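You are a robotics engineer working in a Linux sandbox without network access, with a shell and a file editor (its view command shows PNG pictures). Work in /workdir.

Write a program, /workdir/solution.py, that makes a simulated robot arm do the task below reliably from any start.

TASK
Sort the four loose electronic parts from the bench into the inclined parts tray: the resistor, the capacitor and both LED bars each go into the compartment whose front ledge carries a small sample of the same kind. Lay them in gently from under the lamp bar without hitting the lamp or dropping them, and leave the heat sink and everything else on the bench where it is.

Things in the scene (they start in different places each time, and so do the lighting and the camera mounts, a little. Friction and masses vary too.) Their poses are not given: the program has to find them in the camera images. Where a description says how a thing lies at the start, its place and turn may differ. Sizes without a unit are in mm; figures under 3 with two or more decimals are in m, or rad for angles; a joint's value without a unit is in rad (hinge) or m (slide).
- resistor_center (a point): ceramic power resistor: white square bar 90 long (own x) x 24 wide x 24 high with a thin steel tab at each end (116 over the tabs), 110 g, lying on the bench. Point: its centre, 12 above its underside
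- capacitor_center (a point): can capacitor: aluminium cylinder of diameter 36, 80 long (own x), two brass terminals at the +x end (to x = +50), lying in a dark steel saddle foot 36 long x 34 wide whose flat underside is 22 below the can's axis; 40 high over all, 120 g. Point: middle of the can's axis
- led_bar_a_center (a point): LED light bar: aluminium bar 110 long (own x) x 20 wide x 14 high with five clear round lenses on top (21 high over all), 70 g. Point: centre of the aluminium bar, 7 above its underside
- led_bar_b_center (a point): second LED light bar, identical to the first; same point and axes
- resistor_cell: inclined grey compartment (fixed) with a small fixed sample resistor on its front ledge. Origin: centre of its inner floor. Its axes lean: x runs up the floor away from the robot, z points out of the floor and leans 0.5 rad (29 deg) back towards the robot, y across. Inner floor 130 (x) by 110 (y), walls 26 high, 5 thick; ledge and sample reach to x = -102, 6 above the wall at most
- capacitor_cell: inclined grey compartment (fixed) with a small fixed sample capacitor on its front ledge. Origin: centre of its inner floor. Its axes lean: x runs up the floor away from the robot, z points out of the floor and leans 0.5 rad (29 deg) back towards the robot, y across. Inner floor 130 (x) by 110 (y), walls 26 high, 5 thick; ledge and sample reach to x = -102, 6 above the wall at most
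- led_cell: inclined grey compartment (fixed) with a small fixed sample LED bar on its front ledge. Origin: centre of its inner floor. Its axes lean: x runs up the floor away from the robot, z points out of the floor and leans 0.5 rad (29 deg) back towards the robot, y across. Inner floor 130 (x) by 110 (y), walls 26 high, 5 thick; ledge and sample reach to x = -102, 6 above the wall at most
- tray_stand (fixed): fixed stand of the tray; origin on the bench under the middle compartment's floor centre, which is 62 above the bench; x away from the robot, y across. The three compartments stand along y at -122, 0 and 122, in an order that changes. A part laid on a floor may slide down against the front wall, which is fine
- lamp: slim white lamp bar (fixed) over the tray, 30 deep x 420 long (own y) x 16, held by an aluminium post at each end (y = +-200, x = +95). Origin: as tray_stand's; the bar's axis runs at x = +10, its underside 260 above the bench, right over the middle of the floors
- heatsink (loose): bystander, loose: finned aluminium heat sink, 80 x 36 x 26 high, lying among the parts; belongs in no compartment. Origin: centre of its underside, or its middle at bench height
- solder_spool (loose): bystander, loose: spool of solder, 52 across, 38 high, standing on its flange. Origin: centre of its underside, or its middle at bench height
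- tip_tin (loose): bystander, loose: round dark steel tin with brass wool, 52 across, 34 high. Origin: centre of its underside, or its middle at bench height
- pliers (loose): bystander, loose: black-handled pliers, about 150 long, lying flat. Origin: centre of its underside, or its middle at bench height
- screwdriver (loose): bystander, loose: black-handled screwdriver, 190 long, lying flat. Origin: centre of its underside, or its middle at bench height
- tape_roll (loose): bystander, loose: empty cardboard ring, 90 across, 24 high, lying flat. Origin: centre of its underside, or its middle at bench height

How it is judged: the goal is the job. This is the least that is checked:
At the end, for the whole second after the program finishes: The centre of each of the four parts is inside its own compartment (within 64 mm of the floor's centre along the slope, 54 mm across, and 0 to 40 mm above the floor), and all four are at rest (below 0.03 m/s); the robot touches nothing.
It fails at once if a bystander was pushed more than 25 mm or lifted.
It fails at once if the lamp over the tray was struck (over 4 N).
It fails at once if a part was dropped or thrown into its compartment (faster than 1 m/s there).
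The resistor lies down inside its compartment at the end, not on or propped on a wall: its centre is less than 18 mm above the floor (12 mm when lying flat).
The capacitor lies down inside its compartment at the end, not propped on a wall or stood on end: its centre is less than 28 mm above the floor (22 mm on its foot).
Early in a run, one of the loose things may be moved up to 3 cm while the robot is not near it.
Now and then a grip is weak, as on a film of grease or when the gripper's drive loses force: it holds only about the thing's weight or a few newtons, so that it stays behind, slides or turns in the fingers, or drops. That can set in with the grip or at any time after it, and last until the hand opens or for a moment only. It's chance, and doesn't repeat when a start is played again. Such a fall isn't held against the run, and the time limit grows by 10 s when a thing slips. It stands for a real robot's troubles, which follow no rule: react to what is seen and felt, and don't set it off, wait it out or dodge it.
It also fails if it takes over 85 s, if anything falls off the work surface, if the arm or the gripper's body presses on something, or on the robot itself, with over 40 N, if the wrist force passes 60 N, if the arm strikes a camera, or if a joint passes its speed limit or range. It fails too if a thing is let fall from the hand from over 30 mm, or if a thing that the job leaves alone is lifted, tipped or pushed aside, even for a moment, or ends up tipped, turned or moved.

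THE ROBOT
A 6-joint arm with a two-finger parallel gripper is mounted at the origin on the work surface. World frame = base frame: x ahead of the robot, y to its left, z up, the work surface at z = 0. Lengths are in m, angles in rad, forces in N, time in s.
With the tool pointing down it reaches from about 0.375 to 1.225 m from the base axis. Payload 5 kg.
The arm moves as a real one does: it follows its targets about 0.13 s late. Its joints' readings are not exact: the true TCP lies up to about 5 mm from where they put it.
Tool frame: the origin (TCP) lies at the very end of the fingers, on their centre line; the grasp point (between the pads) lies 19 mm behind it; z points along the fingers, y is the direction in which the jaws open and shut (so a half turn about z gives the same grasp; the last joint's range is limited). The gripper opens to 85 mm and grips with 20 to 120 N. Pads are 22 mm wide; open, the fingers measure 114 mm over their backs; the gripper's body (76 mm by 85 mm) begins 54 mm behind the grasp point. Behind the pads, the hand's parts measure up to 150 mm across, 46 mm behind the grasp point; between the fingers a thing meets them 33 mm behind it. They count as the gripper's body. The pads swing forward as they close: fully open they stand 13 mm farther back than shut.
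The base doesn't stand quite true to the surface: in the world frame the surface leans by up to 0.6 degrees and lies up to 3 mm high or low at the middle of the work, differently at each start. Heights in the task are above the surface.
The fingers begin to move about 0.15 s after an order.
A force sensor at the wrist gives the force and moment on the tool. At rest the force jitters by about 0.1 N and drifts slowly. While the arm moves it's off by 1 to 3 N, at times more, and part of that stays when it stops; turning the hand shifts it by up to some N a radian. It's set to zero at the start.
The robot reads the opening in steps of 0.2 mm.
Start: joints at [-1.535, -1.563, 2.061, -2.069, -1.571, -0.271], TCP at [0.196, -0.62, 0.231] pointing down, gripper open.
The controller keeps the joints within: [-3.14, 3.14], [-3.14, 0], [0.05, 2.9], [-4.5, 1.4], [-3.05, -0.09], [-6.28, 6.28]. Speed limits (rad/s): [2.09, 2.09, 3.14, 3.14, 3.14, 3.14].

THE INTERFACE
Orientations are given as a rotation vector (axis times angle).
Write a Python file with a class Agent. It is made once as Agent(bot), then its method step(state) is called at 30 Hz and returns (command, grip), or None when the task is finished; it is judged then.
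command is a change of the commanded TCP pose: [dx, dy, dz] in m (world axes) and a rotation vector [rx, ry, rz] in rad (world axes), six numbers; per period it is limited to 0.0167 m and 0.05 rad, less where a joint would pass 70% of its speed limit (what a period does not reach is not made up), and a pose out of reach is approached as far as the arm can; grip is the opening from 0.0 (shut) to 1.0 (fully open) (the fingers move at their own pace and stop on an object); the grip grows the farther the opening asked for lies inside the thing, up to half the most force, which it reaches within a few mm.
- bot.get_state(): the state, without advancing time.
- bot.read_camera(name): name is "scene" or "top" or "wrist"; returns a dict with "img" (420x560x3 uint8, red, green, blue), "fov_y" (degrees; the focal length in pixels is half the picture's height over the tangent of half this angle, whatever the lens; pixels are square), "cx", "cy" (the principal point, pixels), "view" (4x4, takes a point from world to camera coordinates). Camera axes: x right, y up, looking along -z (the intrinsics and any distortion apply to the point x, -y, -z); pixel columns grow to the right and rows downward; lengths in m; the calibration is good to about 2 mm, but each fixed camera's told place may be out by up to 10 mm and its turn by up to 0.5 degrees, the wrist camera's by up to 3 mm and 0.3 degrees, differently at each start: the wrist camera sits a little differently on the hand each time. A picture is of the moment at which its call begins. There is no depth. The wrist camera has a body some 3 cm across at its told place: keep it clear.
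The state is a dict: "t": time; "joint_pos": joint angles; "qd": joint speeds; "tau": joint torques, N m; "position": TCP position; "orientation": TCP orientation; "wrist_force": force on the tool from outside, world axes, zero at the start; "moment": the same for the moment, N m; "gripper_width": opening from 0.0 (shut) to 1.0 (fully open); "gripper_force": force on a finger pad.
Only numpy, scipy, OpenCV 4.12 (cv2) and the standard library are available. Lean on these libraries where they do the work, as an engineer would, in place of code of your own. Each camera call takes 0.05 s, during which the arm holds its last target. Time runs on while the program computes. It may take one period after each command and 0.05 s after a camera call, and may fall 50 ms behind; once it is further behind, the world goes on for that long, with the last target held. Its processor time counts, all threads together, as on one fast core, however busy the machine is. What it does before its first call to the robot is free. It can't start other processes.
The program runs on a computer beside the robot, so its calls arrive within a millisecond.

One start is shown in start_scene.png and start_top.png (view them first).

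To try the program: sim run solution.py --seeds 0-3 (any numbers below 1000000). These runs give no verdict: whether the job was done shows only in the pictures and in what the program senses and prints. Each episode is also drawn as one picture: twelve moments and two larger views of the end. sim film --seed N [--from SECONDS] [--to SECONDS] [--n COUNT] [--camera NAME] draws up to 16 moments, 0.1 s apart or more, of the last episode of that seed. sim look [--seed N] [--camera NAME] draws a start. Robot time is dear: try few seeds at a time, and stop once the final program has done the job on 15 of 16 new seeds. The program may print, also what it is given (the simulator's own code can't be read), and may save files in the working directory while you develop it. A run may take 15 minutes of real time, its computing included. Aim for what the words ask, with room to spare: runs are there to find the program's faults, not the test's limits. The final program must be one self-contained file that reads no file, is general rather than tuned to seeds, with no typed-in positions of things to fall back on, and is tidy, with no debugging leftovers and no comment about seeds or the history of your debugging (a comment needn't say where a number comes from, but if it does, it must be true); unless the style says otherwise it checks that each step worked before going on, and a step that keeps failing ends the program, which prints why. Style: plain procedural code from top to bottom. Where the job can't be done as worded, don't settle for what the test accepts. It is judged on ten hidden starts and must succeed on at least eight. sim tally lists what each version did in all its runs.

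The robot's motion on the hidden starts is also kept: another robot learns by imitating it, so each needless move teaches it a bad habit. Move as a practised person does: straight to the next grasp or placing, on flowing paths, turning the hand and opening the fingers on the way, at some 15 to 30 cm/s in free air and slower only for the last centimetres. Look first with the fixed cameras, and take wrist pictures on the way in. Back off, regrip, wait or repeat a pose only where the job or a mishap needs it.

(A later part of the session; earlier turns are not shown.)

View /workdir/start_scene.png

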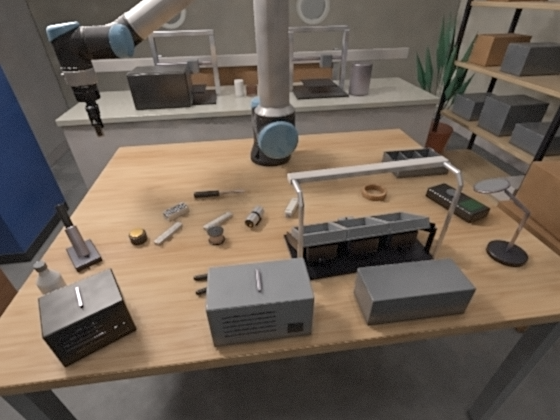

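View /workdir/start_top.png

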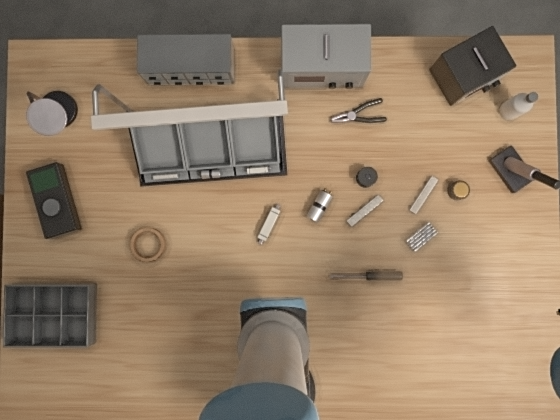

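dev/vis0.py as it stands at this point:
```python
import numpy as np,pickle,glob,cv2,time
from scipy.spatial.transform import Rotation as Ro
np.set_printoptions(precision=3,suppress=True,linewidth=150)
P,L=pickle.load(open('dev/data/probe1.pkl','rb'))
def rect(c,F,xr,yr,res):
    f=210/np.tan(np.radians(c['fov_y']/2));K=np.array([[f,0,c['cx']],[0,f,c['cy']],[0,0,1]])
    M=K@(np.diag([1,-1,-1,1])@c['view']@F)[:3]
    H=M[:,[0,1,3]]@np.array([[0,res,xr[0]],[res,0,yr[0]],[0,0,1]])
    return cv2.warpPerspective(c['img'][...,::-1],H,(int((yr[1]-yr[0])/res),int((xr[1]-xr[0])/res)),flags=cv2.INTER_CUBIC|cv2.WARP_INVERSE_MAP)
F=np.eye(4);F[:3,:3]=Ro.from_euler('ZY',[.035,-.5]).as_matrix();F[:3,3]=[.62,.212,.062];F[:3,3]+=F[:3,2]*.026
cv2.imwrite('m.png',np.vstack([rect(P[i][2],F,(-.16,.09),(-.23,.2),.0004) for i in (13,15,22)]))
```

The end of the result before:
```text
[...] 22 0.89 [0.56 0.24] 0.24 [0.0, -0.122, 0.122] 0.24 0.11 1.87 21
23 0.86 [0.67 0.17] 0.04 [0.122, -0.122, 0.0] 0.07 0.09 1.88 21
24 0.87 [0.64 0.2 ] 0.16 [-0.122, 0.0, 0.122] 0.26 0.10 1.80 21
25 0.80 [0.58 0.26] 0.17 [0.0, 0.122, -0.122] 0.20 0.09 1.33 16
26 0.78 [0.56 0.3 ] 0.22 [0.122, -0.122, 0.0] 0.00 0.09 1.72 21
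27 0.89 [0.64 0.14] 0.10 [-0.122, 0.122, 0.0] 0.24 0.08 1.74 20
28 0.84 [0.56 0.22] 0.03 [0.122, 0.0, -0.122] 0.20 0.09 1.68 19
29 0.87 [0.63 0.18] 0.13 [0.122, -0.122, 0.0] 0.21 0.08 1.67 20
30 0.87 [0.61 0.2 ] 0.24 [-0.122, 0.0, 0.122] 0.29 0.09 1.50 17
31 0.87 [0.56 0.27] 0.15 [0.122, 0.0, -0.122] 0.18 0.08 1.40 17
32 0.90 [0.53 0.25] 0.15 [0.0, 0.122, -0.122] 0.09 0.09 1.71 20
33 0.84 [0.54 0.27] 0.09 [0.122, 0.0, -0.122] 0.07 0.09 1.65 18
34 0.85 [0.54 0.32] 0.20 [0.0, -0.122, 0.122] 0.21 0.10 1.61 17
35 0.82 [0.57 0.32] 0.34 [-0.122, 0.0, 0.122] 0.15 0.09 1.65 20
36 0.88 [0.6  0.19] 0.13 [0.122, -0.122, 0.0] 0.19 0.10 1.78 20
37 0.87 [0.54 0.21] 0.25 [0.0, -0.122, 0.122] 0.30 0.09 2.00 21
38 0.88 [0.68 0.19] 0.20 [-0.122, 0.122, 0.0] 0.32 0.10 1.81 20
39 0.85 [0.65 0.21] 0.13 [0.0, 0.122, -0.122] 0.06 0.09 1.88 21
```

```bash
cd /workdir; cat > dev/p2.py <<'E'


# ---------------------------------------------------------------- edge fitting

def line(start, end, inward=(0, 0, 0), spacing=0.004):
    """Edge samples along a line, as rows of point, direction, and the way to its brighter side
    (zero if either side may be the brighter)."""
    start, end = np.array(start, float), np.array(end, float)
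    length = np.linalg.norm(end - start)
    n = max(2, round(length / spacing))
    points = start + np.outer((np.arange(n) + 0.5) / n, end - start)
    return np.hstack([points, np.tile((end - start) / length, (n, 1)), np.tile(inward, (n, 1))])


def can_arc(x, inward):
    a = np.linspace(-0.9, 0.9, 11)
    zero = np.zeros_like(a)
    return np.c_[zero + x, CAN_RADIUS * np.sin(a), CAN_AXIS + CAN_RADIUS * np.cos(a),
                 zero, np.cos(a), -np.sin(a), zero + inward, zero, zero]


def part_edges(kind, eye):
    """A part's visible edges, for a camera at `eye` in the part's frame."""
    length, width, top = SIZE[kind]
    x, y = length / 2, width / 2
    edges = []
    for s in (-1, 1):
        if kind == "capacitor":
            to_eye = np.array([eye[1], eye[2] - CAN_AXIS])
            a = np.arctan2(*to_eye) + s * np.arccos(CAN_RADIUS / np.linalg.norm(to_eye))
            side = (CAN_RADIUS * np.sin(a), CAN_AXIS + CAN_RADIUS * np.cos(a))
            edges += [line((-x, *side), (x, *side)), can_arc(s * x, -s), can_arc(s * 0.006, s)]
        else:
            edges += [line((-x, s * y, top), (x, s * y, top), (0, -s, 0)),
                      line((s * x, 0.002 - y, top), (s * x, y - 0.002, top), (-s, 0, 0), 0.0015)]
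    return np.vstack(edges)


def tray_edges():
    """Ledge outlines and wall tops, in the frame of the middle compartment."""
    edges = []
    x, z = CELL_HALF_X, WALL_HEIGHT
    for c in CELL_Y:
        y = LEDGE_HALF_Y
        edges.append(line((LEDGE_X, c - y, LEDGE_Z), (LEDGE_X, c + y, LEDGE_Z), (1, 0, 0), 0.006))
        y = CELL_HALF_Y
        for s in (-1, 1):
            edges += [line((LEDGE_X + 0.002, c + s * LEDGE_HALF_Y, LEDGE_Z),
                           (-0.078, c + s * LEDGE_HALF_Y, LEDGE_Z), (0, -s, 0), 0.002),
                      line((-x, c + s * (y + WALL), z), (x, c + s * (y + WALL), z), (0, -s, 0), 0.008),
                      line((-x, c + s * y, z), (x, c + s * y, z), (0, s, 0), 0.008),
                      line((s * x, c - y, z), (s * x, c + y, z), (s, 0, 0), 0.008)]
    return np.vstack(edges)


def fingertip_edges():
    y, x, z = MAX_OPENING / 2, PAD_TIP_X, PAD_TIP_Z
    return np.vstack([edge for s in (-1, 1) for edge in (
        line((-0.008, s * y, z), (0.006, s * y, z), (0, -s, 0), 0.001),
        line((x, s * (y + 0.0015), z), (x, s * (y + 0.005), z), (1, 0, 0), 0.0004))])


def edge_profiles(view, edges, pose, reach, channels):
    """Edge strength (0 to 1) across each visible sample, at whole pixels from -reach to reach,
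    and how far each sample moves across its edge, in pixels, per unit of nudge."""
    at = project(view, apply(pose, edges[:, :3]))
    height, width = view.hidden.shape
    column, row = np.clip(np.round(at), 0, (width - 1, height - 1)).astype(int).T
    seen = (view.hidden[row, column] == 0) & (np.minimum(column, row) > 2)
    seen &= (column < width - 3) & (row < height - 3)
    edges, at = edges[seen], at[seen]
    if len(edges) < 8:
        return None

    def moved(by):
        return (project(view, apply(pose, edges[:, :3] + 1e-4 * by)) - at) / 1e-4

    along = moved(edges[:, 3:6])
    along /= np.linalg.norm(along, axis=1, keepdims=True) + 1e-9
    across = np.c_[-along[:, 1], along[:, 0]]
    sign = np.sign((moved(edges[:, 6:]) * across).sum(1).round(3))[:, None]
    shifts = np.stack([(moved(axis) * across).sum(1) for axis in np.eye(3)], 1)
    jacobian = np.c_[shifts, np.cross(edges[:, :3], shifts)]
    grid = at[:, None] + np.arange(-reach - 1, reach + 2)[None, :, None] * across[:, None]
    colours = sum(cv2.remap(view.image, (grid + k * along[:, None]).astype(np.float32), None,
                            cv2.INTER_LINEAR, borderMode=cv2.BORDER_REPLICATE) for k in (-1.5, 0, 1.5)) / 3
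    values = np.log(colours + 12) @ np.transpose(channels)
    slope = values[:, 2:] - values[:, :-2]
    slope = np.where(sign[..., None] == 0, np.abs(slope), np.maximum(slope * sign[..., None], 0))
    strength = np.linalg.norm(slope, axis=2)
    return strength / (strength + 0.3), jacobian


BRIGHTNESS = [(0.3, 0.6, 0.1)]
GREYNESS = [(0, 0, 1), (-2, 0, 2)]


def vote(view, edges, pose, ranges, channels):
    """The best of a grid of nudges (a list of values for each of the six axes)."""
    reach = 45
    profiles = edge_profiles(view, edges, pose, reach, channels)
    if profiles is None:
        return pose
    strength, jacobian = profiles
    strength = cv2.GaussianBlur(strength, (7, 1), 1.3)
    grid = np.stack(np.meshgrid(*ranges), -1).reshape(-1, 6).astype(np.float32)
    columns = jacobian.astype(np.float32) @ grid.T + reach
    rows = np.broadcast_to(np.arange(len(columns), dtype=np.float32)[:, None], columns.shape)
    scores = cv2.remap(strength.astype(np.float32), columns, np.ascontiguousarray(rows), cv2.INTER_LINEAR).sum(0)
    return nudge(pose, grid[scores.argmax()])


def fit_edges(views, edges_for, pose, sigma, channels, reaches=(5, 3, 2), prior=None):
    """Refine a pose on the edges in the views, staying within sigma of the prior where they say
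    little. Returns the pose and the share of the samples that lie on an edge."""
    prior = pose if prior is None else prior
    support = 0.0
    for reach in reaches:
        rows = []
        for view in views:
            edges = edges_for(apply(np.linalg.inv(pose), view.eye))
            profiles = edge_profiles(view, edges, pose, reach + 1, channels)
            if profiles is None:
                continue
            strength, jacobian = profiles
            near = np.exp(-0.5 * (np.arange(-reach, reach + 1) / (1.2 * reach)) ** 2)
            k = (strength[:, 1:-1] * near).argmax(1) + 1
            a, b, c = (strength[np.arange(len(k)), k + i] for i in (-1, 0, 1))
            peak = k - reach - 1 + np.clip((c - a) / np.maximum(2 * (2 * b - a - c), 1e-6), -0.5, 0.5)
            rows.append(np.c_[jacobian, peak, np.where(b > 0.15, b, 0)])
        if not rows:
            return prior, 0.0
        rows = np.vstack(rows)
        J, peak, weight = rows[:, :6] * sigma, rows[:, 6], np.sqrt(rows[:, 7])
        pull = offset(pose, prior) / sigma
        delta, robust = np.zeros(6), np.ones(len(peak))
        for _ in range(5):
            w = weight * robust
            delta = np.linalg.lstsq(np.vstack([J * w[:, None], np.eye(6)]), np.r_[peak * w, pull], rcond=None)[0]
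            error = J @ delta - peak
            robust = 1 / np.sqrt(1 + (error / (0.25 * reach)) ** 2)
        pose = nudge(pose, delta * sigma)
        support = np.mean((np.abs(error) < 1.0) & (weight > 0))
    return pose, support


def hide_hand(view, hand, opening, holding=False):
    """Mark the pixels that the fingers, their links and a held part may cover."""
    y = opening / 2 - 0.001
    for s in (-1, 1):
        outline = [(0.013, s * y, 0.002), (0.013, s * (y + 0.018), 0.002), (0.018, s * (y + 0.030), -0.028),
                   (0.020, s * 0.080, -0.075), (0.020, s * 0.080, -0.115), (0.0, 0.0, -0.115),
                   (0.033, 0.0, -0.073), (0.020, s * (y - 0.012), -0.055), (-0.012, s * y, 0.002)]
        cv2.fillPoly(view.hidden, [project(view, apply(hand, outline)).astype(np.int32)], 1)
    if holding:
        box = list(itertools.product((-0.066, 0.066), (-y - 0.005, y + 0.005), (0.012, -0.035)))
        cv2.fillConvexPoly(view.hidden, cv2.convexHull(project(view, apply(hand, box)).astype(np.int32)), 1)
E
cat dev/p1.py dev/p2.py > dev/pp.py
cat > dev/t2.py <<'E'
import sys;sys.path.insert(0,'dev')
import pp
from pp import *
import pickle,glob,time
np.set_printoptions(precision=2,suppress=True,linewidth=150)
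P,L=pickle.load(open('dev/data/probe1.pkl','rb'))
def hand(st):
    T=np.eye(4);T[:3,:3]=Rotation.from_rotvec(st['orientation']).as_matrix();T[:3,3]=st['position'];return T
def V(i,hold=False):
    v=make_view(P[i][2]);hide_hand(v,hand(P[i][3]),P[i][3]['gripper_width']*.085,hold);return v
def draw(v,edges,pose,k=2):
    im=v.image[...,::-1].copy();im[v.hidden>0]=im[v.hidden>0]*.6+[80,0,0]
    im=cv2.resize(im.astype(np.uint8),None,fx=k,fy=k,interpolation=cv2.INTER_CUBIC)
    for p in project(v,apply(pose,edges[:,:3])): cv2.circle(im,tuple(np.round((p+.5)*k-.5).astype(int)),1,(0,0,255),-1)
    return im
if __name__=='__main__':
  ims=[]
  c0=cell_frame(frame((.62,.212,0),.035),0);E=tray_edges()
  for i in (12,13,14,15,18,21,22):
    v=V(i,i<21);t=time.process_time()
    g=np.arange(-.024,.0241,.002)
    c=vote(v,E,c0,[g,g,[-.005,0,.005],[0],[0],[-.012,0,.012]],BRIGHTNESS);t1=time.process_time()
    c2,s=fit_edges([v],lambda e:E,c,np.array([.01,.01,.01,.01,.01,.03]),BRIGHTNESS,prior=c0)
    print(i,offset(c0,c)*1e3,offset(c0,c2)*1e3,s,t1-t,time.process_time()-t1);ims.append(draw(v,E,c2))
  cv2.imwrite('m.png',np.vstack([np.hstack(ims[1:4:2]),np.hstack(ims[5:7])]))
  ims=[]
  for k,p0,idx in(('capacitor',frame((.4355,-.3163,0),-.51),(2,3,4,5)),('led',frame((.5748,-.2474,0),-.85),(5,)),('led',frame((.4428,.0856,0),-.98),(12,13)),('resistor',frame((.5295,-.1023,0),-.88),(6,7,8))):
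    for i in idx:
      v=V(i);w=wood_colour(v);t=time.process_time()
      sc,p=match(v,k,p0,.045,np.arange(-.3,.31,.1),.002,lambda im:whiteness(im,w).astype(np.float32));t1=time.process_time()
      p2,s=fit_edges([v],lambda e:part_edges(k,e),p,np.array([.01,.01,.006,.005,.005,.1]),GREYNESS)
      print(k,i,'%.2f'%sc,offset(p0,p)*1e3,offset(p0,p2)*1e3,'%.2f %.3f %.3f'%(s,t1-t,time.process_time()-t1))
      im=draw(v,part_edges(k,apply(np.linalg.inv(p2),v.eye)),p2,3);u=(project(v,p2[:3,3])*3).astype(int)
      ims.append(cv2.getRectSubPix(im,(360,600),tuple(map(float,u))))
  cv2.imwrite('m2.png',np.vstack([np.hstack(ims[:5]),np.hstack(ims[5:])]))
E
python3 dev/t2.py
```

View /workdir/m.png

View /workdir/m2.png

```text
12 [  0. -22.  -5.   0.   0.  12.] [  1.48 -24.88   5.16   8.57  -0.2   15.87] 0.7256637168141593 0.02417855400000002 0.015180678999999975
13 [  2. -24.   5.   0.   0.  12.] [  1.84 -24.16   5.29  -2.65  -0.5   17.57] 0.8053691275167785 0.04853164600000004 0.015097005999999968
14 [  2. -24.   5.   0.   0.  12.] [  1.95 -23.62   5.74   7.44   2.78  16.89] 0.7545454545454545 0.04710181800000002 0.015429609999999983
15 [  2. -24.   5.   0.   0.  12.] [  2.02 -23.32   6.16  10.03   2.17  16.57] 0.7480314960629921 0.07982960900000013 0.0035086309999998733
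18 [  2. -24.   5.   0.   0.  12.] [  2.44 -23.39   5.89   8.71  -6.22  15.52] 0.6837209302325581 0.0478598600000002 0.015466971999999801
21 [  2. -18.   5.   0.   0.  12.] [  2.15 -16.12   5.96   1.36 -23.62  16.95] 0.5962732919254659 0.043273939000000095 0.015100619999999898
22 [  2. -24.   5.   0.   0.  12.] [  2.1  -23.41   6.13   8.12   0.73  15.84] 0.7298387096774194 0.0487851640000001 0.015694268999999927
capacitor 2 0.85 [ 16. -10.   0.   0.   0.   0.] [ 16.14 -12.12  -0.71   0.01  -0.07 -31.73] 0.89 0.015 0.003
capacitor 3 0.87 [  16.91  -11.75    0.      0.      0.   -100.  ] [ 16.76 -12.61  -0.31   0.    -0.03 -37.92] 0.89 0.015 0.003
capacitor 4 0.86 [  16.91  -11.75    0.      0.      0.   -100.  ] [ 17.58 -13.11  -1.16   0.01   0.13 -38.64] 0.87 0.015 0.004
capacitor 5 0.89 [  18.51    4.17    0.      0.      0.   -100.  ] [ 19.27   0.95  -0.95  -0.02  -0.33 -39.59] 0.83 0.015 0.003
led 5 0.93 [22. -8.  0.  0.  0.  0.] [22.88 -7.95 -7.06  0.04 -0.13 20.62] 1.00 0.017 0.003
led 12 0.94 [24. -8.  0.  0.  0.  0.] [23.61 -8.78  2.57 -0.13 -0.36  1.88] 0.91 0.016 0.003
led 13 0.93 [24. -8.  0.  0.  0.  0.] [23.1  -8.26  3.2   0.22 -1.47 -1.89] 0.94 0.016 0.003
resistor 6 0.93 [ 26. -10.   0.   0.   0.   0.] [ 23.12  -9.9   -2.25   0.    -0.09 -12.73] 0.88 0.016 0.003
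resistor 7 0.91 [ 24. -10.   0.   0.   0.   0.] [ 22.31  -9.84  -2.23   0.02  -0.04 -12.18] 0.88 0.017 0.003
resistor 8 0.85 [ 16. -10.   0.   0.   0.   0.] [17.6  -9.45 -1.22  0.03 -0.01 -6.9 ] 0.71 0.018 0.003
```

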